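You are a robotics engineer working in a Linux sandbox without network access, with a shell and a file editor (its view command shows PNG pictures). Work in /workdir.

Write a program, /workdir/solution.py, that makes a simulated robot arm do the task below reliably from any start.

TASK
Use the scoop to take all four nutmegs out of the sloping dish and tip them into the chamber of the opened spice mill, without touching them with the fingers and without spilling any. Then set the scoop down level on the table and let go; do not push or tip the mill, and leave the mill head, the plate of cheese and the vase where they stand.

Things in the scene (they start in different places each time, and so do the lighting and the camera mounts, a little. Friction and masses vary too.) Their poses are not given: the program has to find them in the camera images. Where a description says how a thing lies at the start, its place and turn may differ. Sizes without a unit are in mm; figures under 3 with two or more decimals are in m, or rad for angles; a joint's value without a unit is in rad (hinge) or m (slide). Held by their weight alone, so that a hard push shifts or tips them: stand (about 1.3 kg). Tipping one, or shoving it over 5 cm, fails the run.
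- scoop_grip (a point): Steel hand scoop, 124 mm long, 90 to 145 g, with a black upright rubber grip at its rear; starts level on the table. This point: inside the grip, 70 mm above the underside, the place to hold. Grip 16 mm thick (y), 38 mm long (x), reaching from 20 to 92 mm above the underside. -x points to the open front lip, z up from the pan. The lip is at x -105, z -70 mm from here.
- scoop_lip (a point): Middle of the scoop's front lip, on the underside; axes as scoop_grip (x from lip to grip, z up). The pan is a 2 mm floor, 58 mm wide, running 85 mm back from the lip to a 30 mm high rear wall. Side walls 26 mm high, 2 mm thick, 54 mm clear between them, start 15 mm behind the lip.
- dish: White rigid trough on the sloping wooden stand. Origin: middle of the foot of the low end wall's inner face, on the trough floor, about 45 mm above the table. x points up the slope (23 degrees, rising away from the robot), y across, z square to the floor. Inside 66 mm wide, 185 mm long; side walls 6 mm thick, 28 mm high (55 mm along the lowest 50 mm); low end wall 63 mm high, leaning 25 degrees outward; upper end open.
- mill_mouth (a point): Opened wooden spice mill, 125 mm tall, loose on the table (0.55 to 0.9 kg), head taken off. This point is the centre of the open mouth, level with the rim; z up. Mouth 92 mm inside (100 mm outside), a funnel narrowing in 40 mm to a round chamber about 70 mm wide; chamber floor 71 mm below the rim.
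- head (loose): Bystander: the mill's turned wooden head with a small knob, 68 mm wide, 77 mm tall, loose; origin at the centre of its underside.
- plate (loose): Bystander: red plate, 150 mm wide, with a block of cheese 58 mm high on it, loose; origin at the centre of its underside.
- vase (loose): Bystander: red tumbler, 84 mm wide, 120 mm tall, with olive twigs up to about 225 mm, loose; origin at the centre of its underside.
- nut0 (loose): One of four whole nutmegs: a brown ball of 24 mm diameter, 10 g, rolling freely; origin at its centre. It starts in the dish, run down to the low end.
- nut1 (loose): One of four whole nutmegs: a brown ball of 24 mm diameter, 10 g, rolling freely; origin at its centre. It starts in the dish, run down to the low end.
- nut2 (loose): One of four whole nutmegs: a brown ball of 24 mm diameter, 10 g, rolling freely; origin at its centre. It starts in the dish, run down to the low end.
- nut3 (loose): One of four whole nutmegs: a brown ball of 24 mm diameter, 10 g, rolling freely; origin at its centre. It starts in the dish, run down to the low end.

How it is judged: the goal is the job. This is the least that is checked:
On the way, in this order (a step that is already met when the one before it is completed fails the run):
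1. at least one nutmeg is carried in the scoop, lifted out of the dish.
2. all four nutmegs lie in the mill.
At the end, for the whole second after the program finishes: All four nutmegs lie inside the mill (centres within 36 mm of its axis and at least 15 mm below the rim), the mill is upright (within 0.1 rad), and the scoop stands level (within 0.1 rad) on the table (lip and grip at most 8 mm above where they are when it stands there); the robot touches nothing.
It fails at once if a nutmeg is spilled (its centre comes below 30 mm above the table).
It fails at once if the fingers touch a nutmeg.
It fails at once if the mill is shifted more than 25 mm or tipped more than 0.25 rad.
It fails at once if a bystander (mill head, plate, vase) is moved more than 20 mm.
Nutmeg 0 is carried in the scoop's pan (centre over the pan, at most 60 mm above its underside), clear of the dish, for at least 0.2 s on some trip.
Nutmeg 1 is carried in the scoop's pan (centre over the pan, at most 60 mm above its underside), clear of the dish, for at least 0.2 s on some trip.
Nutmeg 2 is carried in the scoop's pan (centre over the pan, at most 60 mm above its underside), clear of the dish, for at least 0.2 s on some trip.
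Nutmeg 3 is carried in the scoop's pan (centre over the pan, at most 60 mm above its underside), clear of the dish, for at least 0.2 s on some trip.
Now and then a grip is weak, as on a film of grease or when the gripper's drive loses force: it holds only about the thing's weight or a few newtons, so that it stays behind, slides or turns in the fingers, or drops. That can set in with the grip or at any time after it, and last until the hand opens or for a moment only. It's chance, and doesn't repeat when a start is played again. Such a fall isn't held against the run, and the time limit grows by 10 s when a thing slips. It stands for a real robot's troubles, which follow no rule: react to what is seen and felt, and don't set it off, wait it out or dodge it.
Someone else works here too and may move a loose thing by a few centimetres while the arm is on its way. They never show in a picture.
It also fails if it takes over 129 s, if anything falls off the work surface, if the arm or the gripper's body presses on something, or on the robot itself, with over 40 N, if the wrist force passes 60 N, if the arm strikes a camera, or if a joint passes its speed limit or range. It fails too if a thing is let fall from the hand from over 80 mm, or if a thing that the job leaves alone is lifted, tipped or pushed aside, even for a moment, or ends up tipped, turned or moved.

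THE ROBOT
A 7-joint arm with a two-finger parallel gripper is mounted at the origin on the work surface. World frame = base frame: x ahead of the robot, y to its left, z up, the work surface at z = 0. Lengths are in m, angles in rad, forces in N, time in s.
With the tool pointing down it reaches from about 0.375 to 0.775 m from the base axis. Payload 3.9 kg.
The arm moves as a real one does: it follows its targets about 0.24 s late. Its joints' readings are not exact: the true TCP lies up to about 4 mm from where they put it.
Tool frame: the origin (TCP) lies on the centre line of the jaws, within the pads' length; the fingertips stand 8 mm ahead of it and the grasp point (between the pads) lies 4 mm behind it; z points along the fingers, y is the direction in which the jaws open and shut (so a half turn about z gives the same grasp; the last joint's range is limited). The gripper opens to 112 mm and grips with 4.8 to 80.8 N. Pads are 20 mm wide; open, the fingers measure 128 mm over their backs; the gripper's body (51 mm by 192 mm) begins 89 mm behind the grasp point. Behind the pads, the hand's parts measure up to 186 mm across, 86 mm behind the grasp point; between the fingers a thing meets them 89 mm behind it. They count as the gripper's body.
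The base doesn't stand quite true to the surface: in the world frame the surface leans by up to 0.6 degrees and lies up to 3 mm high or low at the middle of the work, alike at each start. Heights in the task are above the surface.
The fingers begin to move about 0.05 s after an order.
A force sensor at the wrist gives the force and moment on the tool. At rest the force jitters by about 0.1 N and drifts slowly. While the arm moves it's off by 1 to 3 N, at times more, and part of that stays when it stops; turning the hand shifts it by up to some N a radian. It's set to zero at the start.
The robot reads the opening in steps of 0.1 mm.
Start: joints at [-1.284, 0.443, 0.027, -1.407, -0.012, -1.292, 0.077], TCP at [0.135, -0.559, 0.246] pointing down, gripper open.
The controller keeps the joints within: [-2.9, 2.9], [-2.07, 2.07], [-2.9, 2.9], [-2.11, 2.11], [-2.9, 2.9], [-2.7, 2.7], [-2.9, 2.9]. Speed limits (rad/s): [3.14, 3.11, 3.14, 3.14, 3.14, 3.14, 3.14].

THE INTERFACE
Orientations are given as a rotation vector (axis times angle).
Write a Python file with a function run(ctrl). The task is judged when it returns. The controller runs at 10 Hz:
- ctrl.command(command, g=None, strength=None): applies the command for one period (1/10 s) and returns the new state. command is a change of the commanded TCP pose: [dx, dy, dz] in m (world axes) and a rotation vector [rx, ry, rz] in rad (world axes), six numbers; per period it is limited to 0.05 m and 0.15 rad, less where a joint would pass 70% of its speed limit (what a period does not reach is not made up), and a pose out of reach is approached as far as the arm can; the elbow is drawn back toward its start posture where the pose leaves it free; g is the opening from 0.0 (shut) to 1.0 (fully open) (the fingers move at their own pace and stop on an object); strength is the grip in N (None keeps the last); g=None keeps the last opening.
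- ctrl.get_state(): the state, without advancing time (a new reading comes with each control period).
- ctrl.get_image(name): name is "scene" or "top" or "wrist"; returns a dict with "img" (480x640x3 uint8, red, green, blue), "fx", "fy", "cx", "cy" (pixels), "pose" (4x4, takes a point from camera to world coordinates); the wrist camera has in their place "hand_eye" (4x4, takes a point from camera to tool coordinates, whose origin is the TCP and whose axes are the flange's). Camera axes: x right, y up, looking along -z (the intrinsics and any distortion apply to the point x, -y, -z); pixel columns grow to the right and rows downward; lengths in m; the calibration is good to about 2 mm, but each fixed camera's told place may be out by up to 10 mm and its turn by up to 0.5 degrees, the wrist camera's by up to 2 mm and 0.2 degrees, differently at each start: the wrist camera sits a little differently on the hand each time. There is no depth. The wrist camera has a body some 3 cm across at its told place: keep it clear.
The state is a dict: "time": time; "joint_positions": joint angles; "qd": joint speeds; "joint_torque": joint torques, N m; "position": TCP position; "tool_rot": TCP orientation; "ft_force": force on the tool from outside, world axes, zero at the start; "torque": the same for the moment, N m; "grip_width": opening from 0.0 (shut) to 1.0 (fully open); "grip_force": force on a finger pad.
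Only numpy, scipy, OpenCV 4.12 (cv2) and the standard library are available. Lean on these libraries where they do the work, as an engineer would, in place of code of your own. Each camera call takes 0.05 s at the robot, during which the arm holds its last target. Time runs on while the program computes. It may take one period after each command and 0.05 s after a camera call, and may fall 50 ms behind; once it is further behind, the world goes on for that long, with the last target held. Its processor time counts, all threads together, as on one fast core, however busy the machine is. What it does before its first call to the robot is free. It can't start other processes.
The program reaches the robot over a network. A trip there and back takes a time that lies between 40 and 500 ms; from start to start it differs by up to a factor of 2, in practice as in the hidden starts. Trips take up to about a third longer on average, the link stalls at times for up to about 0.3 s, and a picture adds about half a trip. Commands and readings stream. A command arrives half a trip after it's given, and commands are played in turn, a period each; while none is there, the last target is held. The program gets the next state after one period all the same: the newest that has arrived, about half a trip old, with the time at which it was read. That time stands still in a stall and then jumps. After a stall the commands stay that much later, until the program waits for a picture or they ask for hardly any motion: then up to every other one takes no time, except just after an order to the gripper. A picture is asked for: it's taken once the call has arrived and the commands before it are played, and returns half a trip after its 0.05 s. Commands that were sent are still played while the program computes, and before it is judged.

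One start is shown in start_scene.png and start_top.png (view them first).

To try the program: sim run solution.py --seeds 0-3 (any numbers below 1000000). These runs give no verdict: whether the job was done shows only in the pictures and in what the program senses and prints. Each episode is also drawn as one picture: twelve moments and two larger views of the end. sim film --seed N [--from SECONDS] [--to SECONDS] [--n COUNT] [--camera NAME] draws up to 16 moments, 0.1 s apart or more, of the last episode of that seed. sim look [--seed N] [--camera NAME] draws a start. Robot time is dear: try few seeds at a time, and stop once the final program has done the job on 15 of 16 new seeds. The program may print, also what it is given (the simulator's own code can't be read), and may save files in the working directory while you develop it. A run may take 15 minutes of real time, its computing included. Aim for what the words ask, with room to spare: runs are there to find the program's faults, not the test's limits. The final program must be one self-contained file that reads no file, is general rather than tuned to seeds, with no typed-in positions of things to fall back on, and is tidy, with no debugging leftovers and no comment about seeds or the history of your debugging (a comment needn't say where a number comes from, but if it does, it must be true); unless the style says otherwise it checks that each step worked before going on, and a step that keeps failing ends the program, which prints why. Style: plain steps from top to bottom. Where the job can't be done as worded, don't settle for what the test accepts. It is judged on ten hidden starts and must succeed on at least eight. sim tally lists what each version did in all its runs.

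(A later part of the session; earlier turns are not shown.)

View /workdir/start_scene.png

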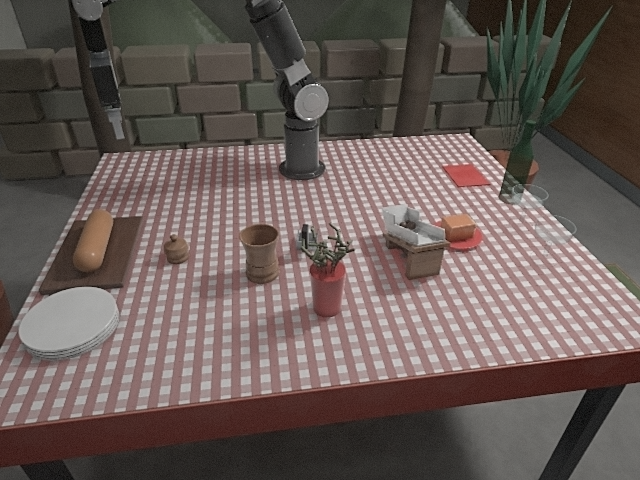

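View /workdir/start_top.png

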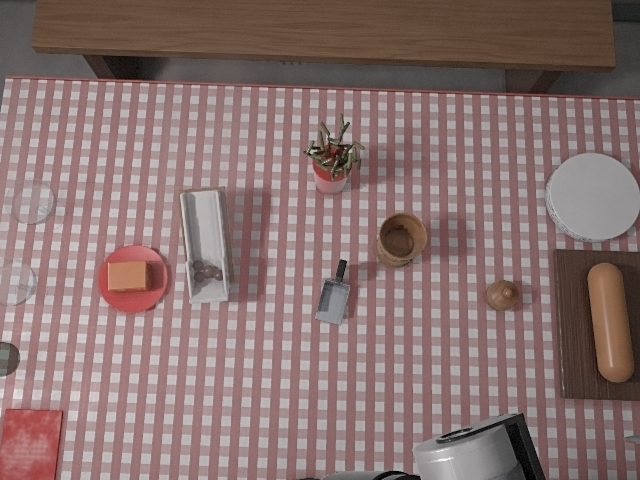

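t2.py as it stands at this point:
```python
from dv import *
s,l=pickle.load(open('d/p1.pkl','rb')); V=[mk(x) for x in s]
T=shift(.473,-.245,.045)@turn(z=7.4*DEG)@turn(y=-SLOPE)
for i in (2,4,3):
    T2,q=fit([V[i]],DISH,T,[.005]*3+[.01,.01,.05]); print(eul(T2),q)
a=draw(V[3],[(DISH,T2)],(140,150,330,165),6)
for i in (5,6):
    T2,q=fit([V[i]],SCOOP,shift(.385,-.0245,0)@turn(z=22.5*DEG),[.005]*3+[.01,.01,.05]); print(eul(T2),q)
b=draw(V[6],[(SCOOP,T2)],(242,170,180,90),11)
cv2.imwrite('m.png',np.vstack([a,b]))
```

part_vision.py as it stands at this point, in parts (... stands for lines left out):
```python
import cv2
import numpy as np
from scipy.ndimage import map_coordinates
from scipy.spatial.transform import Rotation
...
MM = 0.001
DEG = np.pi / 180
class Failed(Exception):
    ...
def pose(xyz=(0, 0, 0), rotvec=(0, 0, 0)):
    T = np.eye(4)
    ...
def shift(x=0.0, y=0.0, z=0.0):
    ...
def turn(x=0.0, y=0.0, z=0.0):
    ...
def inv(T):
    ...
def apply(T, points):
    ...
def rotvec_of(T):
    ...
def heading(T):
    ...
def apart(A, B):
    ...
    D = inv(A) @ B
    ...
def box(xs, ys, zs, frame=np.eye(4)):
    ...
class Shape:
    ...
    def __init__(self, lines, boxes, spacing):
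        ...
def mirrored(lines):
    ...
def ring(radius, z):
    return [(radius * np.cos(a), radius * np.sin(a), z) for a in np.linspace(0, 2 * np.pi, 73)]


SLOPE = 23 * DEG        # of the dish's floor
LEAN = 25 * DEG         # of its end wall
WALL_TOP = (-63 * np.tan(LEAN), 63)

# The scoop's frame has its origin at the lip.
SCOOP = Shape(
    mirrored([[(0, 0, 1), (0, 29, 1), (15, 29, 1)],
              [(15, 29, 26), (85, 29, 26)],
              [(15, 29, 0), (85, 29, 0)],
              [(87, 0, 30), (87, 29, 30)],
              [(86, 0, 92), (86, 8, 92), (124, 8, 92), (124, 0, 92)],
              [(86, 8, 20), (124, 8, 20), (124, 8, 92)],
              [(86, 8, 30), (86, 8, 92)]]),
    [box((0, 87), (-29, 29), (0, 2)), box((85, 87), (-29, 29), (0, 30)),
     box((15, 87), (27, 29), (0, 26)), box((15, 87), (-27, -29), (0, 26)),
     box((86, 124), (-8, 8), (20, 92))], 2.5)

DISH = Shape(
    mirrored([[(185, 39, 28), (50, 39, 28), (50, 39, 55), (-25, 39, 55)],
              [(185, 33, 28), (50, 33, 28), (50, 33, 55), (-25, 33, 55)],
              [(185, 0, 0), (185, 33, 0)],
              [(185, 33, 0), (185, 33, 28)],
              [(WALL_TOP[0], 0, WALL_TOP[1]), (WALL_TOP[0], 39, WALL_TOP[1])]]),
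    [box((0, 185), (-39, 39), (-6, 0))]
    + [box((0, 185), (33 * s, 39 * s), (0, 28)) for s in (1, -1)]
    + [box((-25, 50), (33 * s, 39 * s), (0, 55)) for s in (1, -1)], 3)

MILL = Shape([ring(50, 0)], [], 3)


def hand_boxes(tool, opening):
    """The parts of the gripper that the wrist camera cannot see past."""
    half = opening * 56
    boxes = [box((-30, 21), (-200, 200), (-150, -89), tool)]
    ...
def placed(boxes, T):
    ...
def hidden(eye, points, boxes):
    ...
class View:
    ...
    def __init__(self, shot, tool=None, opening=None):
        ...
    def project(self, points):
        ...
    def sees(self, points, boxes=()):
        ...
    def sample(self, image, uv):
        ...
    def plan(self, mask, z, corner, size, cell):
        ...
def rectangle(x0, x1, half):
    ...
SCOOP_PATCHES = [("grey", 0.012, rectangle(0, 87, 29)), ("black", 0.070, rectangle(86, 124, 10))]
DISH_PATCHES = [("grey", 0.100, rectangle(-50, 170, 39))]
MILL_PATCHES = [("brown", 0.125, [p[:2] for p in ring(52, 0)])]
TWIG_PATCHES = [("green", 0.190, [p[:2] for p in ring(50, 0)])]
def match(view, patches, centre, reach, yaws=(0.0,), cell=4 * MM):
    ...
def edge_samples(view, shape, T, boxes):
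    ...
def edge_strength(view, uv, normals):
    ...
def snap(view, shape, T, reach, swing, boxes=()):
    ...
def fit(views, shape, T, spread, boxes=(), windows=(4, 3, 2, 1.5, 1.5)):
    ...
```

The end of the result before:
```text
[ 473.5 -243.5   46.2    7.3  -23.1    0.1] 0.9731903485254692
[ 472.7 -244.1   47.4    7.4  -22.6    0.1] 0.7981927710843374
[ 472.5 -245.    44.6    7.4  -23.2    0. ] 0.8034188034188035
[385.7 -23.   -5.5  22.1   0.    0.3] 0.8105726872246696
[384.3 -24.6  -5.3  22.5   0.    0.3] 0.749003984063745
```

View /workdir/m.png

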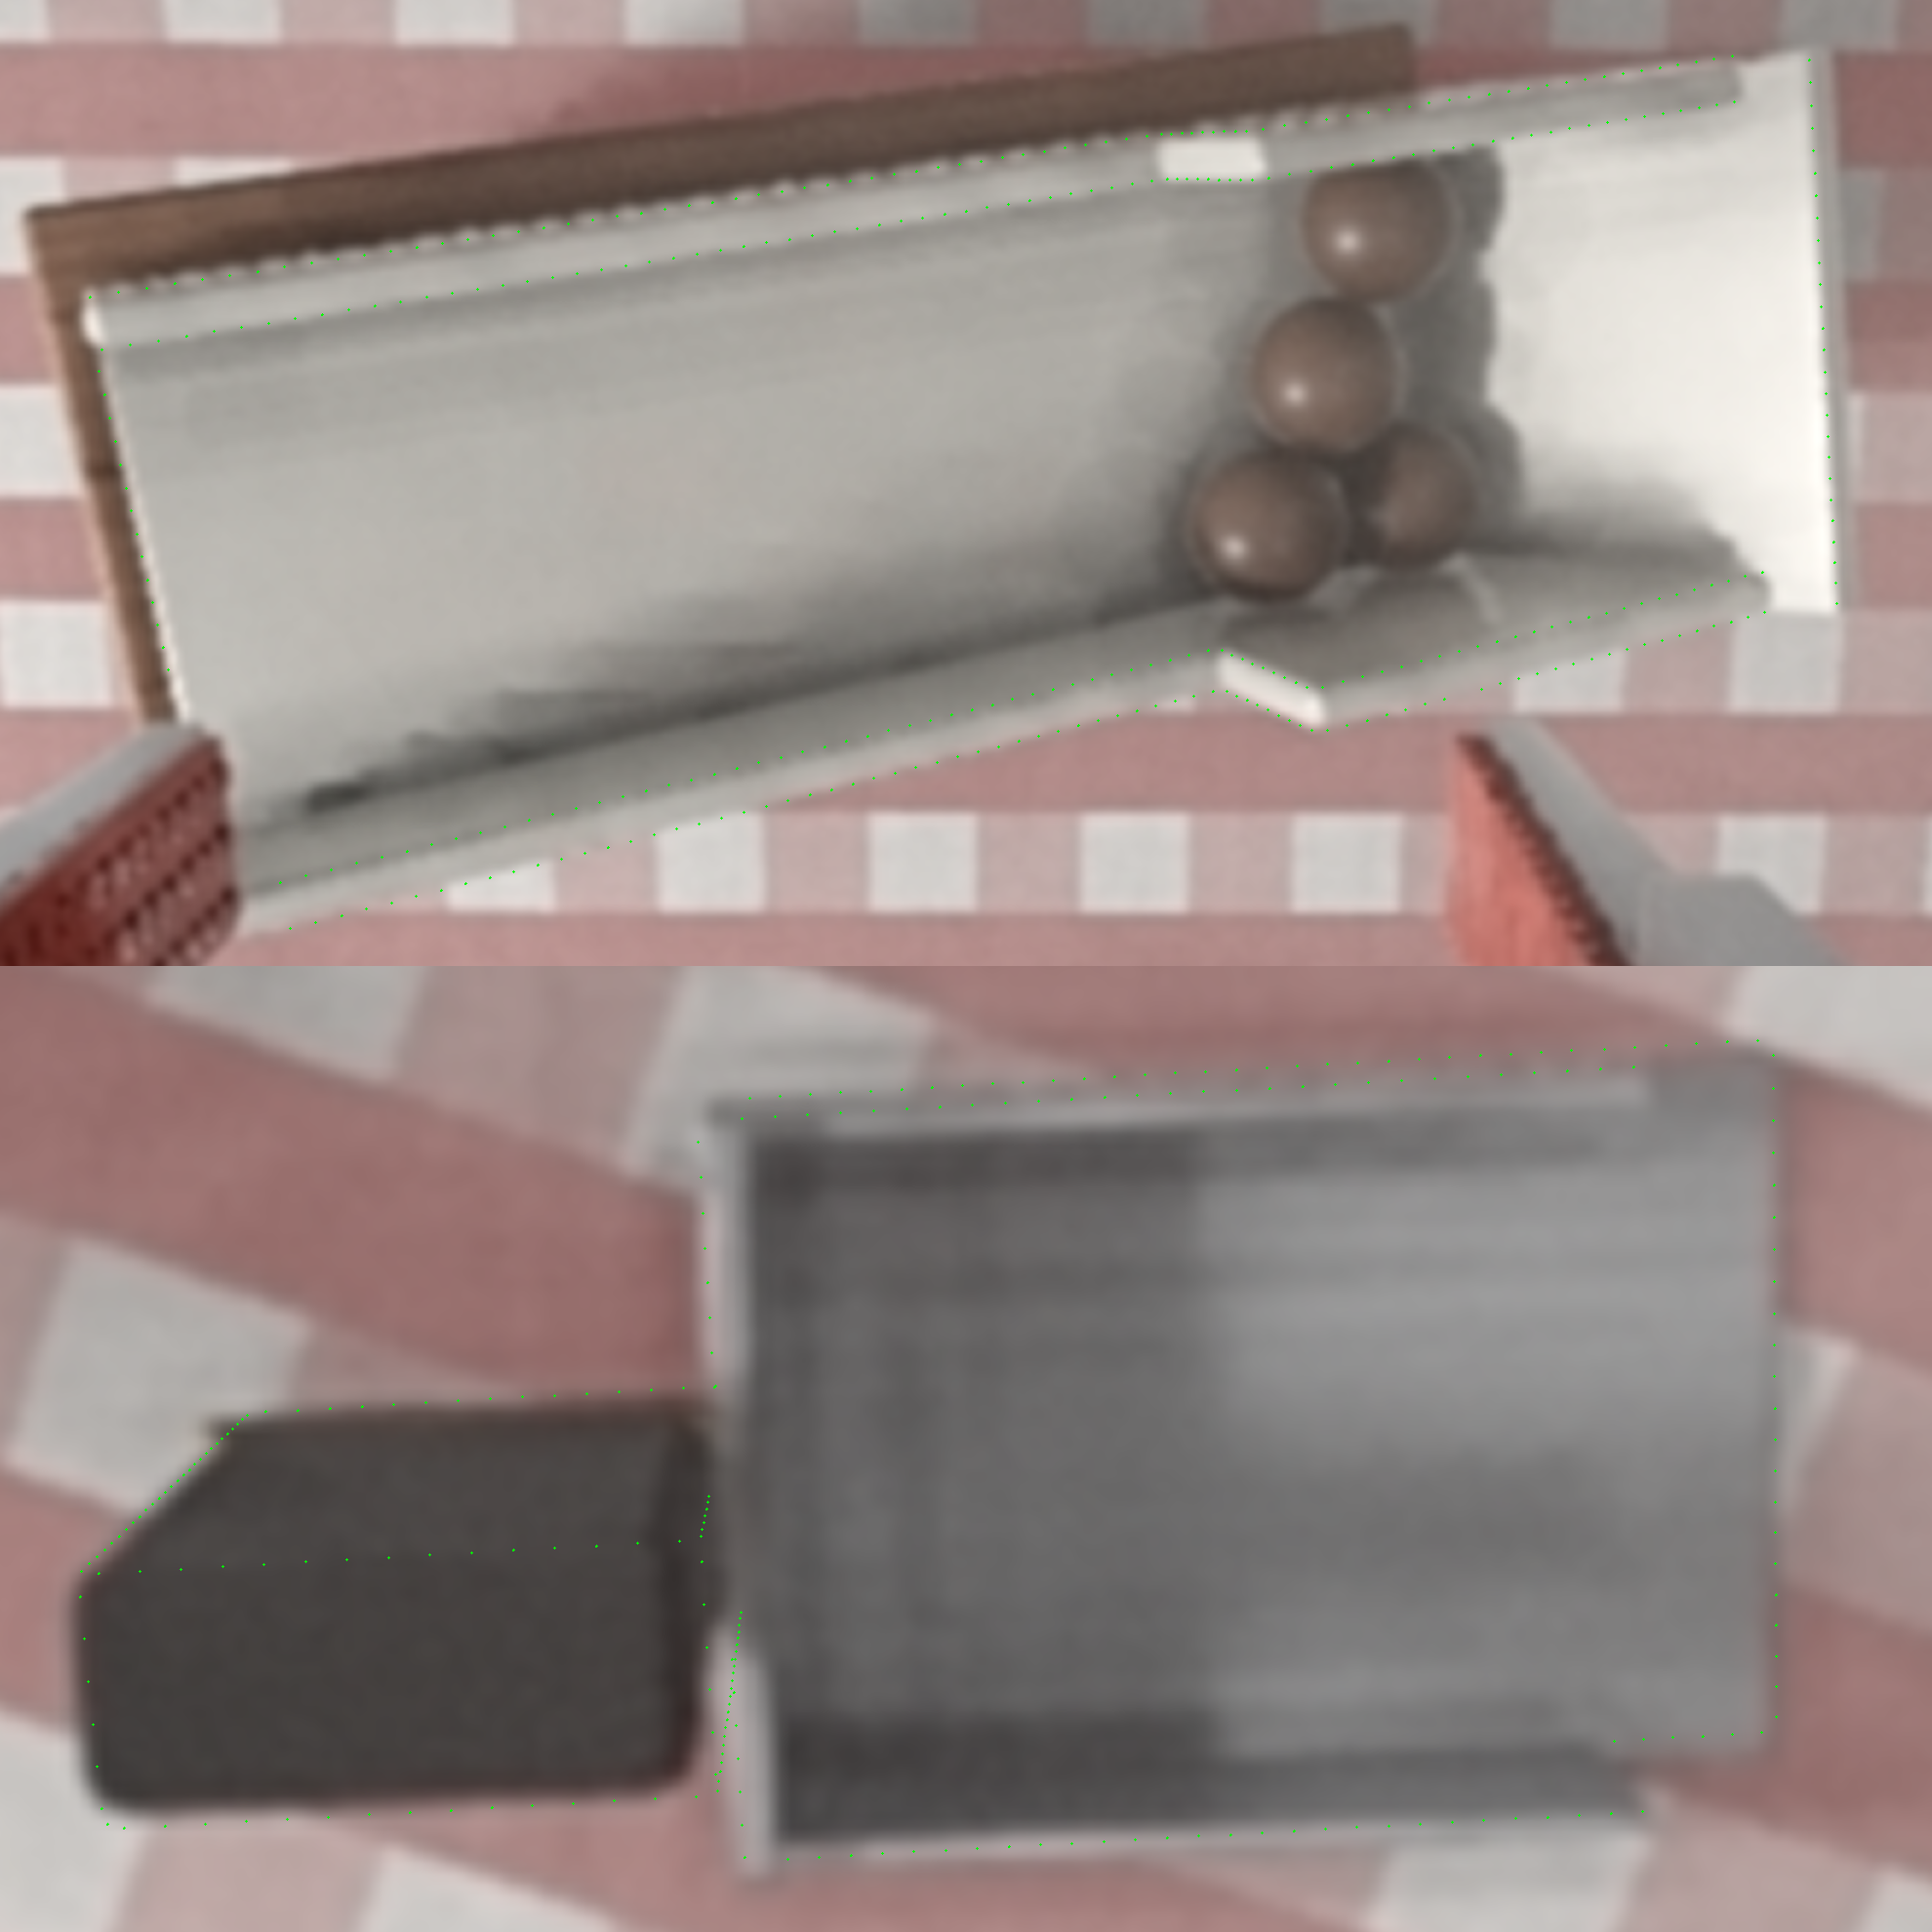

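```bash
cd /workdir; python3 - <<'E'
s=open('part_vision.py').read()
a=s.index('    mirrored([[(0, 0, 1)'); b=s.index('    [box((0, 87), (-29')
s=s[:a]+'''    mirrored([[(0, 0, 1), (0, 29, 1), (15, 29, 1)],
              [(15, 29, 26), (85, 29, 26)],
              [(15, 27, 26), (85, 27, 26)],
              [(15, 29, 0), (85, 29, 0)],
              [(85, 0, 30), (85, 29, 30)],
              [(86.5, 0, 91), (86.5, 7.5, 91), (123.5, 7.5, 91), (123.5, 0, 91)],
              [(86, 8, 20), (124, 8, 20)],
              [(123.5, 7.5, 20), (123.5, 7.5, 91)]]),
'''+s[b:]
s=s.replace('box((86, 124), (-8, 8), (20, 92))','box((86.5, 123.5), (-7.5, 7.5), (20, 91))').replace('ring(50, 0)], [], 3','ring(49.5, 0)], [], 3')
open('part_vision.py','w').write(s)
E
python3 t2.py
cat > part_rec.py <<'E'

import pickle as _pk, os as _os, time as _tm
_run = run
class _Rec:
    def __init__(s, c): s.c=c; s.log=[]; s.shots=[]
    def command(s, cmd, g=None, strength=None):
        st=s.c.command(cmd, g=g, strength=strength); s.log.append(dict(st, cmd=np.array(cmd), g=g)); return st
    def get_state(s): return s.c.get_state()
    def get_image(s, n):
        im=s.c.get_image(n); s.shots.append(dict(im, s=s.c.get_state(), name=n)); return im
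def run(ctrl):
    np.set_printoptions(precision=4,suppress=True,linewidth=150)
    r=_Rec(ctrl)
    try: _run(r)
    finally:
        fn='d/r%d.pkl'%(int(_tm.time()*10)%10**7) if not r.shots else 'd/r%s_%s.pkl'%(TAG,('%.3f'%r.shots[0]['fx']).replace('.',''))
        _pk.dump((r.shots,r.log,globals().get('NOTES')),open(fn,'wb')); print('saved',fn)
E
cat > part_arm.py <<'E'


# ---------------------------------------------------------------- the arm

class Arm:
    """Smooth moves, touches and pictures; target is the commanded tool pose."""

    def __init__(self, ctrl):
        self.ctrl = ctrl
        self.state = ctrl.get_state()
        self.target = self.tool()

    def tool(self):
        return pose(self.state["position"], self.state["tool_rot"])

    def step(self, goal, **gripper):
        change = np.r_[goal[:3, 3] - self.target[:3, 3], rotvec_of(goal @ inv(self.target))]
        self.state = self.ctrl.command(change, **gripper)
        self.target = goal

    def wait(self, periods, **gripper):
        for _ in range(periods):
            self.step(self.target, **gripper)

    def move(self, goal, speed=0.25, spin=0.8, about=np.eye(4)):
        a, b = self.target @ about, goal @ about
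        d, rv = b[:3,3]-a[:3,3], rotvec_of(b@inv(a))
        n=max(3,int(np.ceil(15*max(np.linalg.norm(d)/speed,np.linalg.norm(rv)/spin))))
        for i in range(1,n+1):
            t=i/n; t=t*t*(3-2*t); T=pose(rotvec=rv*t)@a; T[:3,3]=a[:3,3]+d*t
            self.step(T@inv(about))

    def look(self):
        self.wait(5)
        shot=self.ctrl.get_image("wrist"); self.state=self.ctrl.get_state()
        return View(shot,self.tool(),self.state["grip_width"])

    def force(self,n=4):
        f=[]
        for _ in range(n): self.wait(1); f.append(self.state['ft_force'])
        return np.mean(f,0)
E
cat > e1.py <<'E'
TAG='e1'; NOTES=[]
def eul(T): return np.r_[T[:3,3]*1000,Rotation.from_matrix(T[:3,:3]).as_euler('ZYX',degrees=True)].round(1)
HOLD=shift(.105,0,.068)@turn(z=-np.pi/2)@turn(x=np.pi)
def run(ctrl):
    a=Arm(ctrl); top=View(ctrl.get_image('top')); Y=np.arange(-40,41,4)*DEG
    r=[match(top,p,(.58,0),(.3,.42),y) for p,y in ((SCOOP_PATCHES,Y),(DISH_PATCHES,Y),(MILL_PATCHES,[0]),(TWIG_PATCHES,[0]))]
    S=shift(*r[0][0],0)@turn(z=r[0][1])
    a.move(shift(z=.2)@S@HOLD,.35,1.)
    a.wait(1,g=.65)
    for h in (.06,0):
        v=a.look()
        xy,yaw,sc=match(v,SCOOP_PATCHES,S[:2,3],(.06,.06),heading(S)+np.arange(-12,13,3)*DEG)
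        S=snap(v,SCOOP,shift(*xy,0)@turn(z=yaw),.009,6*DEG); S,q=fit([v],SCOOP,S,[.005,.005,.0002,.002,.002,.05]); print('scoop',eul(S),q,sc)
        S=shift(*S[:2,3],0)@turn(z=heading(S))
        a.move(shift(z=h)@S@HOLD,.15)
    a.look(); a.wait(12,g=0,strength=60); print(a.state)
    a.move(shift(z=.05)@a.target,.1); v=a.look(); print(a.state)
    L,q=fit([v],SCOOP,v.tool@inv(HOLD),[.002,.003,.002,.02,.01,.03]); H=inv(v.tool)@L; print('hand',eul(HOLD@H),q)
    def lip(T,sp=.2,w=.8): a.move(T@inv(H),sp,w,H)
    D=shift(*r[1][0],.045)@turn(z=r[1][1])@turn(y=-SLOPE)
    a.move(shift(z=.13)@a.target)
    lip(D@shift(.06,.075,.11)@turn(y=10*DEG)); v=a.look()
    xy,yaw,sc=match(v,DISH_PATCHES,D[:2,3],(.06,.06),heading(D)+np.arange(-12,13,3)*DEG)
    bx=placed(SCOOP.boxes,v.tool@H)
    D=snap(v,DISH,shift(*xy,.045)@turn(z=yaw)@turn(y=-SLOPE),.015,4.5*DEG,bx); D,q=fit([v],DISH,D,[.005]*3+[.01,.01,.05],bx); print('dish',eul(D),q,sc)
    P=turn(y=-4*DEG)
    lip(D@shift(.06,0,.08)@P); lip(D@shift(.06,0,.04)@P,.1); v=a.look()
    L,q=fit([v],SCOOP,v.tool@H,[.002,.003,.002,.02,.01,.03]); H=inv(v.tool)@L; print('hand',eul(HOLD@H),q)
    D,q=fit([v],DISH,D,[.003]*3+[.005,.005,.02],placed(SCOOP.boxes,L)); print('dish',eul(D),q)
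    def show(t=''):
        print(t,round(a.state['time'],2),(apply(inv(D),(a.target@H)[:3,3])*1000).round(1),eul(inv(D)@a.tool()@H),(D[:3,:3].T@(a.state['ft_force']-f0)).round(2),round(a.state['grip_force'],1))
    def touch(d,sp,dist,thr):
        for i in range(int(dist/sp*10)):
            a.step(shift(*d*sp/10)@a.target); show()
            if -(a.state['ft_force']-f0)@d>thr: break
        for i in range(8): a.wait(1); show('w')
    lip(D@shift(.06,0,.006)@P,.05); a.wait(6); f0=a.force()
    touch(-D[:3,2],.003,.012,1.5)
    z0=(inv(D)@a.tool()@H)[2,3]+.001; a.look()
    lip(D@shift(.06,0,z0)@P,.05)
    for i in range(28): a.step(shift(*-D[:3,0]*.002)@a.target); show('s'); 
    a.look(); show()
    touch(-D[:3,0],.003,.012,2); a.look()
    Lp=inv(D)@a.tool()@H; x0=Lp[0,3]+.002
    for k in range(1,5):
        h=.0115*k; lip(D@shift(x0-h*np.tan(LEAN),0,z0+h)@turn(y=(-4+8.5*k)*DEG),.03,.3); a.look(); show('c')
    f0=a.force()
    touch(-D[:3,0],.003,.006,1.5); a.look()
    lip(shift(z=.06)@a.target@H@turn(y=6*DEG),.05); a.look()
    NOTES.append((D,H))
E
cat part_vision.py part_arm.py e1.py part_rec.py > dev.py; sim run dev.py --seeds 1
```

```text
[ 473.5 -243.5   46.2    7.3  -23.1    0.1] 0.9731903485254692
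[ 472.7 -244.1   47.4    7.4  -22.6    0.1] 0.7981927710843374
[ 472.5 -245.    44.6    7.4  -23.2    0. ] 0.8034188034188035
[384.8 -23.1  -1.5  21.7  -0.    0.2] 0.7849462365591398
[384.5 -23.9  -1.6  22.   -0.2   0.4] 0.7928571428571428
seed 1: ran (46.88 s, 0.1 s of it while the program computed)
  peaks (forces smoothed over 0.04 s; joint_speed as a share of its limit): {'wrist_N': 22.16, 'joint_speed': 0.26}
  printed:
    scoop [384.1 -21.5  -0.   21.7  -0.    0. ] 0.8294573643410853 0.4468096196651459
    scoop [382.9 -23.6  -0.   21.9  -0.    0. ] 0.6704545454545454 0.701363205909729
    {'time': 10.125, 'joint_positions': array([ 0.1118,  0.4708,  0.0014, -1.9074, -0.0029, -0.7622,  1.3041]), 'qd': array([ 0.0196,  0.0043, -0.0249,  0.0068,  0.0165,  0.0007, -0.015 ]), 'joint_torque': array([  9.6239, -14.9224,  -7.8093,  15.4058,   1.3197,   0.4255,  -0.5046]), 'position': array([0.4806, 0.0152, 0.0686]), 'tool_rot': array([ 2.6024, -1.7593,  0.0027]), 'ft_force': array([ 0.0244,  0.1826, -1.0047]), 'torque': array([ 0.0266, -0.0377,  0.0047]), 'grip_force': 59.98562089400366, 'grip_width': 0.3335593220338983}
    {'time': 12.05, 'joint_positions': array([ 0.139 ,  0.4015, -0.0338, -1.8526,  0.0153, -0.8875,  1.2872]), 'qd': array([ 0.0022,  0.0001, -0.0042,  0.0013,  0.0025, -0.0003, -0.0022]), 'joint_torque': array([  9.4713, -44.5603,  -7.651 ,  16.5965,   1.245 ,  -1.4036,  -0.4951]), 'position': array([0.4804, 0.0152, 0.1186]), 'tool_rot': array([ 2.602 , -1.759 ,  0.0016]), 'ft_force': array([ 0.1499, -0.0197, -1.2446]), 'torque': array([ 0.0238, -0.0306,  0.0063]), 'grip_force': 59.98543179128319, 'grip_width': 0.3335593220338983}
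    hand [ 0.3 -0.7 -1.9  0.2 -0.2  0.7] 0.7005347593582888
    dish [ 473.8 -242.9   44.6    7.3  -23.1    0. ] 0.8 0.6621256470680237
    hand [ 0.3 -0.6 -1.4  0.2 -0.2  0.9] 0.7219251336898396
    dish [ 471.9 -245.6   45.3    7.1  -23.2    0.1] 0.8309352517985612
     19.71 [60.   0.   5.7] [60.6  0.4  6.2 -0.1 -4.1  0. ] [-0.16 -0.02  0.17] 60.0
     19.81 [60.   0.   5.4] [60.3  0.1  6.2 -0.1 -4.  -0. ] [-0.11 -0.22 -0.01] 60.0
     19.9 [60.   0.   5.1] [60.1 -0.   6.2 -0.1 -4.  -0. ] [-0.21 -0.03 -0.1 ] 60.0
     19.97 [60.   0.   4.8] [60.  -0.1  6.1 -0.  -4.  -0. ] [-0.07  0.05 -0.  ] 60.0
     20.03 [60.   0.   4.5] [59.9 -0.2  6.1 -0.  -4.  -0. ] [-0.17 -0.05  0.05] 60.0
     20.21 [60.   0.   4.2] [59.9 -0.3  5.9 -0.  -4.  -0. ] [-0.16  0.02  0.01] 60.0
     20.31 [60.   0.   3.9] [59.9 -0.3  5.7 -0.  -4.  -0. ] [-0.21 -0.   -0.13] 60.0
     20.41 [60.   0.   3.6] [60.  -0.3  5.6 -0.  -4.  -0.1] [-0.16  0.06 -0.12] 60.0
     20.51 [60.   0.   3.3] [60.  -0.4  5.4 -0.  -4.  -0.1] [-0.04  0.02 -0.14] 60.0
     20.57 [60.  0.  3.] [60.1 -0.4  5.4 -0.  -4.  -0.1] [-0.13 -0.07 -0.08] 60.0
     20.71 [60.   0.   2.7] [60.3 -0.5  5.2 -0.  -4.  -0.1] [-0.02 -0.11  0.05] 60.0
     20.81 [60.   0.   2.4] [60.5 -0.5  5.   0.  -4.  -0.1] [-0.1  -0.19  0.19] 60.0
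     20.88 [60.   0.   2.1] [60.5 -0.5  4.9  0.  -4.  -0.1] [-0.26 -0.22 -0.03] 60.0
     21.01 [60.   0.   1.8] [60.7 -0.6  4.7  0.  -4.1 -0.1] [-0.07  0.01  0.05] 60.0
     21.11 [60.   0.   1.5] [60.8 -0.6  4.6  0.  -4.1 -0.1] [-0.1  -0.13  0.06] 60.0
     21.2 [60.   0.   1.2] [61.  -0.6  4.5  0.  -4.1 -0.1] [-0.02 -0.04 -0.08] 60.0
     21.31 [60.   0.   0.9] [60.8 -0.6  3.9  0.  -4.1 -0.1] [-0.05  0.05 -0.01] 60.0
     21.37 [60.   0.   0.6] [60.5 -0.5  3.5  0.  -4.  -0.1] [-0.05 -0.02  0.02] 60.0
     21.46 [60.   0.   0.3] [60.3 -0.5  2.9 -0.  -4.  -0.1] [-0.11  0.19  0.19] 60.0
     21.61 [60.  0.  0.] [60.2 -0.4  2.4 -0.  -4.  -0.1] [-0.02  0.05  0.27] 60.0
     21.71 [60.   0.  -0.3] [60.3 -0.4  2.1 -0.  -4.  -0.1] [-0.08  0.12  0.26] 60.0
     21.77 [60.   0.  -0.6] [60.3 -0.4  1.9 -0.  -4.  -0.1] [0.02 0.1  0.15] 60.0
     21.83 [60.   0.  -0.9] [60.2 -0.4  1.7 -0.  -4.  -0.1] [0.11 0.17 0.24] 60.0
     22.0 [60.   0.  -1.2] [60.2 -0.4  1.2 -0.  -4.  -0.1] [-0.13  0.06  0.05] 60.0
     22.11 [60.   0.  -1.5] [60.2 -0.4  0.9 -0.  -4.  -0.1] [-0.02  0.18 -0.02] 60.0
     22.19 [60.   0.  -1.8] [60.2 -0.4  0.7 -0.  -4.  -0.1] [-0.04  0.15 -0.01] 60.0
     22.31 [60.   0.  -2.1] [60.3 -0.5  0.3 -0.  -4.  -0.1] [-0.01  0.02  0.02] 60.0
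     22.4 [60.   0.  -2.4] [60.2 -0.4  0.  -0.  -4.  -0.1] [-0.07  0.19  0.16] 60.0
     22.49 [60.   0.  -2.7] [60.2 -0.5 -0.2 -0.  -4.  -0.1] [0.01 0.03 0.25] 60.0
     22.57 [60.  0. -3.] [60.2 -0.4 -0.5 -0.  -4.  -0.1] [0.02 0.28 0.19] 60.0
     22.69 [60.   0.  -3.3] [60.3 -0.5 -0.8 -0.  -4.  -0.1] [0.07 0.06 0.22] 60.0
     22.81 [60.   0.  -3.6] [60.2 -0.4 -1.2 -0.  -4.  -0.1] [0.1  0.18 0.11] 60.0
     22.91 [60.   0.  -3.9] [60.3 -0.5 -1.5 -0.  -4.  -0.1] [0.28 0.15 1.14] 60.0
     23.0 [60.   0.  -4.2] [60.3 -0.6 -1.6  0.  -4.  -0.1] [0.26 0.14 2.42] 60.0
    w 23.11 [60.   0.  -4.2] [60.4 -0.7 -1.8 -0.  -4.  -0.1] [0.42 0.22 4.11] 60.0
    w 23.21 [60.   0.  -4.2] [60.5 -0.9 -2.   0.  -4.  -0.1] [0.81 0.11 5.99] 60.0
    w 23.27 [60.   0.  -4.2] [60.6 -1.  -2.1  0.  -4.  -0.1] [0.93 0.03 7.56] 60.0
    w 23.38 [60.   0.  -4.2] [60.7 -1.1 -2.3  0.  -4.  -0.1] [ 1.07 -0.03  9.12] 60.0
    w 23.51 [60.   0.  -4.2] [60.8 -1.1 -2.5  0.  -4.1 -0.1] [ 1.28  0.22 10.79] 60.0
    w 23.6 [60.   0.  -4.2] [60.8 -1.2 -2.5  0.  -4.1 -0.1] [ 1.2   0.33 11.27] 60.1
    w 23.69 [60.   0.  -4.2] [60.8 -1.2 -2.5  0.  -4.1 -0.1] [ 1.1   0.44 11.35] 60.1
    w 23.77 [60.   0.  -4.2] [60.8 -1.3 -2.5  0.  -4.1 -0.1] [ 1.02  0.47 11.49] 60.1
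    s 25.26 [58.   0.  -1.5] [60.9 -1.3 -2.7  0.  -4.1 -0.1] [ 1.84  0.7  14.15] 60.1
    s 25.34 [56.   0.  -1.5] [60.9 -1.4 -2.7 -0.  -4.1 -0.1] [ 1.95  0.84 14.1 ] 60.1
    s 25.45 [54.   0.  -1.5] [60.9 -1.4 -2.7 -0.  -4.1 -0.2] [ 2.38  1.04 14.16] 60.1
    s 25.55 [52.   0.  -1.5] [60.8 -1.5 -2.7 -0.  -4.1 -0.2] [ 2.73  1.38 14.04] 60.1
    s 25.62 [50.   0.  -1.5] [60.8 -1.5 -2.7 -0.1 -4.1 -0.2] [ 4.58  1.62 15.33] 60.1
    s 25.74 [48.   0.  -1.5] [60.3 -1.6 -2.8 -0.1 -4.  -0.1] [ 7.29  0.57 18.14] 60.1
    s 25.83 [46.   0.  -1.5] [59.2 -2.2 -3.  -0.1 -4.  -0.2] [ 9.28  1.68 22.47] 60.2
    s 25.93 [44.   0.  -1.5] [57.4 -2.8 -2.9  0.  -4.  -0.2] [ 8.3   1.12 20.22] 60.2
    s 26.04 [42.   0.  -1.5] [54.5 -3.4 -2.9  0.1 -3.9 -0.3] [ 7.48 -0.06 19.52] 60.2
    s 26.16 [40.   0.  -1.5] [52.2 -3.6 -2.8  0.1 -3.9 -0.3] [ 7.08 -0.25 19.2 ] 60.2
    s 26.25 [38.   0.  -1.5] [50.3 -3.8 -2.8  0.1 -3.9 -0.3] [ 7.47 -0.49 18.86] 60.2
    s 26.29 [36.   0.  -1.5] [49.5 -3.7 -2.8  0.1 -3.9 -0.3] [ 7.36 -0.52 18.98] 60.2
    s 26.43 [34.   0.  -1.5] [46.6 -3.9 -2.8  0.1 -3.9 -0.3] [ 7.13 -0.79 18.95] 60.1
    s 26.55 [32.   0.  -1.5] [44.3 -3.8 -2.8  0.1 -3.9 -0.3] [ 7.1  -0.84 18.96] 60.1
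    s 26.58 [30.   0.  -1.5] [43.6 -3.9 -2.8  0.1 -3.9 -0.3] [ 7.25 -0.56 18.89] 60.1
    s 26.68 [28.   0.  -1.5] [41.8 -3.9 -2.8  0.1 -3.9 -0.3] [ 7.2  -0.81 19.14] 60.1
    s 26.8 [26.   0.  -1.5] [39.2 -3.9 -2.8  0.1 -3.9 -0.3] [ 7.17 -0.86 19.31] 60.1
    s 26.95 [24.   0.  -1.5] [36.3 -3.9 -2.8  0.1 -3.9 -0.3] [ 7.42 -0.49 19.22] 60.1
    s 27.04 [22.   0.  -1.5] [34.5 -3.9 -2.8  0.1 -3.9 -0.3] [ 7.53 -0.52 19.36] 60.1
    s 27.14 [20.   0.  -1.5] [32.5 -3.9 -2.8  0.1 -3.9 -0.3] [ 7.45 -0.86 19.13] 60.1
    s 27.23 [18.   0.  -1.5] [30.7 -3.9 -2.7  0.1 -3.9 -0.3] [ 7.55 -0.64 19.23] 60.1
    s 27.34 [16.   0.  -1.5] [28.4 -3.9 -2.8  0.1 -3.9 -0.3] [ 7.55 -0.68 19.13] 60.1
    s 27.45 [14.   0.  -1.5] [26.3 -3.9 -2.7  0.1 -3.9 -0.3] [ 8.23 -0.44 19.52] 60.1
    s 27.5 [12.   0.  -1.5] [25.9 -3.9 -2.7  0.1 -3.9 -0.3] [ 9.29 -0.36 20.23] 60.1
    s 27.61 [10.   0.  -1.5] [24.6 -4.  -2.7  0.1 -4.  -0.4] [10.34  0.01 20.2 ] 60.1
    s 27.76 [ 8.   0.  -1.5] [20.7 -3.7 -2.7  0.1 -3.9 -0.3] [ 7.66 -0.59 19.34] 60.1
    s 27.84 [ 6.   0.  -1.5] [18.5 -3.7 -2.8  0.1 -3.9 -0.3] [ 7.69 -0.41 19.57] 60.2
    s 27.94 [ 4.   0.  -1.5] [14.8 -2.7 -3.3  0.1 -3.7 -0.2] [ 5.09  0.12 12.41] 60.1
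     28.99 [ 4.   0.  -1.5] [ 3.1 -2.  -3.6  0.2 -3.7 -0.1] [ 3.95 -0.6   8.88] 60.1
     29.08 [ 3.7  0.  -1.5] [ 3.1 -2.  -3.6  0.1 -3.7 -0.1] [ 3.56 -0.93  8.84] 60.1
    w 29.15 [ 3.7  0.  -1.5] [ 3.1 -2.  -3.7  0.1 -3.7 -0.1] [ 3.17 -1.    8.53] 60.1
    w 29.28 [ 3.7  0.  -1.5] [ 3.1 -1.9 -3.7  0.2 -3.7 -0.1] [ 3.19 -0.95  8.56] 60.1
    w 29.38 [ 3.7  0.  -1.5] [ 3.2 -2.  -3.7  0.2 -3.7 -0.1] [ 3.15 -0.92  8.66] 60.1
    w 29.5 [ 3.7  0.  -1.5] [ 3.2 -2.  -3.7  0.2 -3.7 -0.1] [ 3.19 -0.85  8.67] 60.1
    w 29.58 [ 3.7  0.  -1.5] [ 3.1 -1.9 -3.7  0.2 -3.7 -0.1] [ 3.23 -0.82  8.72] 60.1
    w 29.68 [ 3.7  0.  -1.5] [ 3.2 -1.9 -3.7  0.2 -3.7 -0.1] [ 3.72 -1.52  9.54] 60.1
    w 29.8 [ 3.7  0.  -1.5] [ 3.2 -1.9 -3.7  0.2 -3.7 -0.1] [ 3.36 -1.68  9.69] 60.1
    w 29.9 [ 3.7  0.  -1.5] [ 3.2 -1.9 -3.8  0.2 -3.8 -0.1] [ 3.09 -1.75  9.61] 60.1
    c 32.74 [-0.2  0.  10. ] [-0.7 -1.1 11.  -0.1  4.5 -0.1] [ 0.01  0.56 -0.59] 59.9
    c 34.62 [-5.6  0.  21.5] [-5.6 -0.8 22.5  0.  13.  -0.2] [0.1  0.07 0.06] 59.9
    c 36.46 [-10.9   0.   33. ] [-9.9  0.7 33.3  0.2 21.5 -0. ] [ 0.08 -0.08 -0.18] 59.9
    c 38.34 [-16.3   0.   44.5] [-15.5   0.3  45.    0.1  30.   -0. ] [ 0.3  -0.11 -0.46] 59.9
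     38.83 [-16.6   0.   44.5] [-15.4   0.5  44.8   0.2  30.   -0. ] [-0.01 -0.02  0.04] 59.9
     38.92 [-16.9   0.   44.5] [-15.4   0.5  44.8   0.1  30.   -0. ] [-0.13  0.02  0.01] 59.9
     38.92 [-17.2   0.   44.5] [-15.4   0.5  44.8   0.1  30.   -0. ] [-0.13  0.02  0.01] 59.9
     38.92 [-17.5   0.   44.5] [-15.4   0.5  44.8   0.1  30.   -0. ] [-0.13  0.02  0.01] 59.9
     39.23 [-17.8   0.   44.5] [-15.8  -0.5  44.9   0.   30.   -0.1] [0.17 0.27 0.18] 59.9
     39.33 [-18.1   0.   44.5] [-15.9  -0.6  44.8  -0.   30.   -0.1] [0.06 0.36 0.15] 59.9
     39.42 [-18.4   0.   44.5] [-15.8  -0.7  44.8  -0.   30.   -0.1] [-0.02  0.25  0.19] 59.9
     39.56 [-18.7   0.   44.5] [-15.9  -0.8  44.8  -0.   30.   -0.1] [-0.04  0.14  0.22] 59.9
     39.66 [-19.    0.   44.5] [-15.9  -0.9  44.7  -0.   30.   -0.1] [0.14 0.18 0.23] 59.9
     39.74 [-19.3   0.   44.5] [-16.8  -0.6  44.7  -0.   30.1  -0.1] [0.08 0.32 0.14] 59.9
     39.85 [-19.6   0.   44.5] [-18.1  -0.1  44.7  -0.   30.2   0. ] [-0.33  0.18  0.05] 59.9
     39.93 [-19.9   0.   44.5] [-19.    0.1  44.8  -0.   30.3   0. ] [-0.03 -0.05  0.11] 59.9
     39.98 [-20.2   0.   44.5] [-19.3   0.1  44.5  -0.   30.3   0. ] [-0.25  0.06 -0.  ] 59.9
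     40.16 [-20.5   0.   44.5] [-19.4  -0.   44.2   0.   30.2   0. ] [-0.05  0.32  0.14] 59.9
     40.23 [-20.8   0.   44.5] [-19.2  -0.2  44.6   0.   30.1  -0. ] [-0.09  0.45  0.28] 59.9
     40.31 [-21.1   0.   44.5] [-19.1  -0.3  44.9  -0.   30.1  -0. ] [-0.13  0.21  0.06] 59.9
     40.43 [-21.4   0.   44.5] [-19.2  -0.4  45.1   0.   30.   -0.1] [-0.07  0.26  0.07] 59.9
     40.52 [-21.7   0.   44.5] [-19.3  -0.4  45.1  -0.   30.   -0.1] [-0.08  0.27 -0.07] 59.9
     40.62 [-22.    0.   44.5] [-19.6  -0.4  45.1  -0.   30.   -0.1] [ 0.08  0.21 -0.02] 59.9
     40.76 [-22.3   0.   44.5] [-20.   -0.4  45.1   0.   30.   -0.1] [ 0.01  0.26 -0.  ] 59.9
    w 40.85 [-22.3   0.   44.5] [-20.3  -0.4  45.1  -0.   30.   -0.1] [-0.11  0.25 -0.01] 59.9
    w 40.95 [-22.3   0.   44.5] [-20.5  -0.4  45.1  -0.   30.   -0.1] [0.01 0.04 0.14] 59.9
    w 41.04 [-22.3   0.   44.5] [-20.9  -0.4  45.1  -0.   30.   -0.1] [0.11 0.24 0.06] 59.9
    w 41.15 [-22.3   0.   44.5] [-21.1  -0.4  45.1  -0.   30.   -0.1] [0.07 0.15 0.07] 59.9
    w 41.23 [-22.3   0.   44.5] [-21.4  -0.4  45.1  -0.   30.   -0.1] [0.04 0.13 0.03] 59.9
    w 41.3 [-22.3   0.   44.5] [-21.6  -0.4  45.1  -0.   30.   -0.1] [0.12 0.27 0.15] 59.9
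    w 41.46 [-22.3   0.   44.5] [-21.9  -0.5  45.1   0.   30.   -0.1] [-0.05  0.14  0.34] 59.9
    w 41.46 [-22.3   0.   44.5] [-21.9  -0.5  45.1   0.   30.   -0.1] [-0.05  0.14  0.34] 59.9
    saved d/re1_640371.pkl
seed 1 drawn, picture: /workdir/pics/film_3_1.png
1 run
```

```bash
cd /workdir; cat > shots.py <<'E'
import sys,pickle,cv2,numpy as np
s,l,n=pickle.load(open(sys.argv[1],'rb'))
s=[x for x in s if x['name']=='wrist']
if len(sys.argv)>2: s=s[int(sys.argv[2]):int(sys.argv[3]) if len(sys.argv)>3 else None]
im=[cv2.putText(x['img'][30:360,100:600,::-1].copy(),'%.1f'%x['s']['time'],(5,20),0,.7,(0,0,0),2) for x in s]
while len(im)%4: im.append(im[0]*0)
cv2.imwrite('m.png',np.vstack([np.hstack(im[i:i+4]) for i in range(0,len(im),4)]))
E
python3 shots.py d/re1_640371.pkl
```

View /workdir/m.png

View /workdir/pics/film_3_1.png

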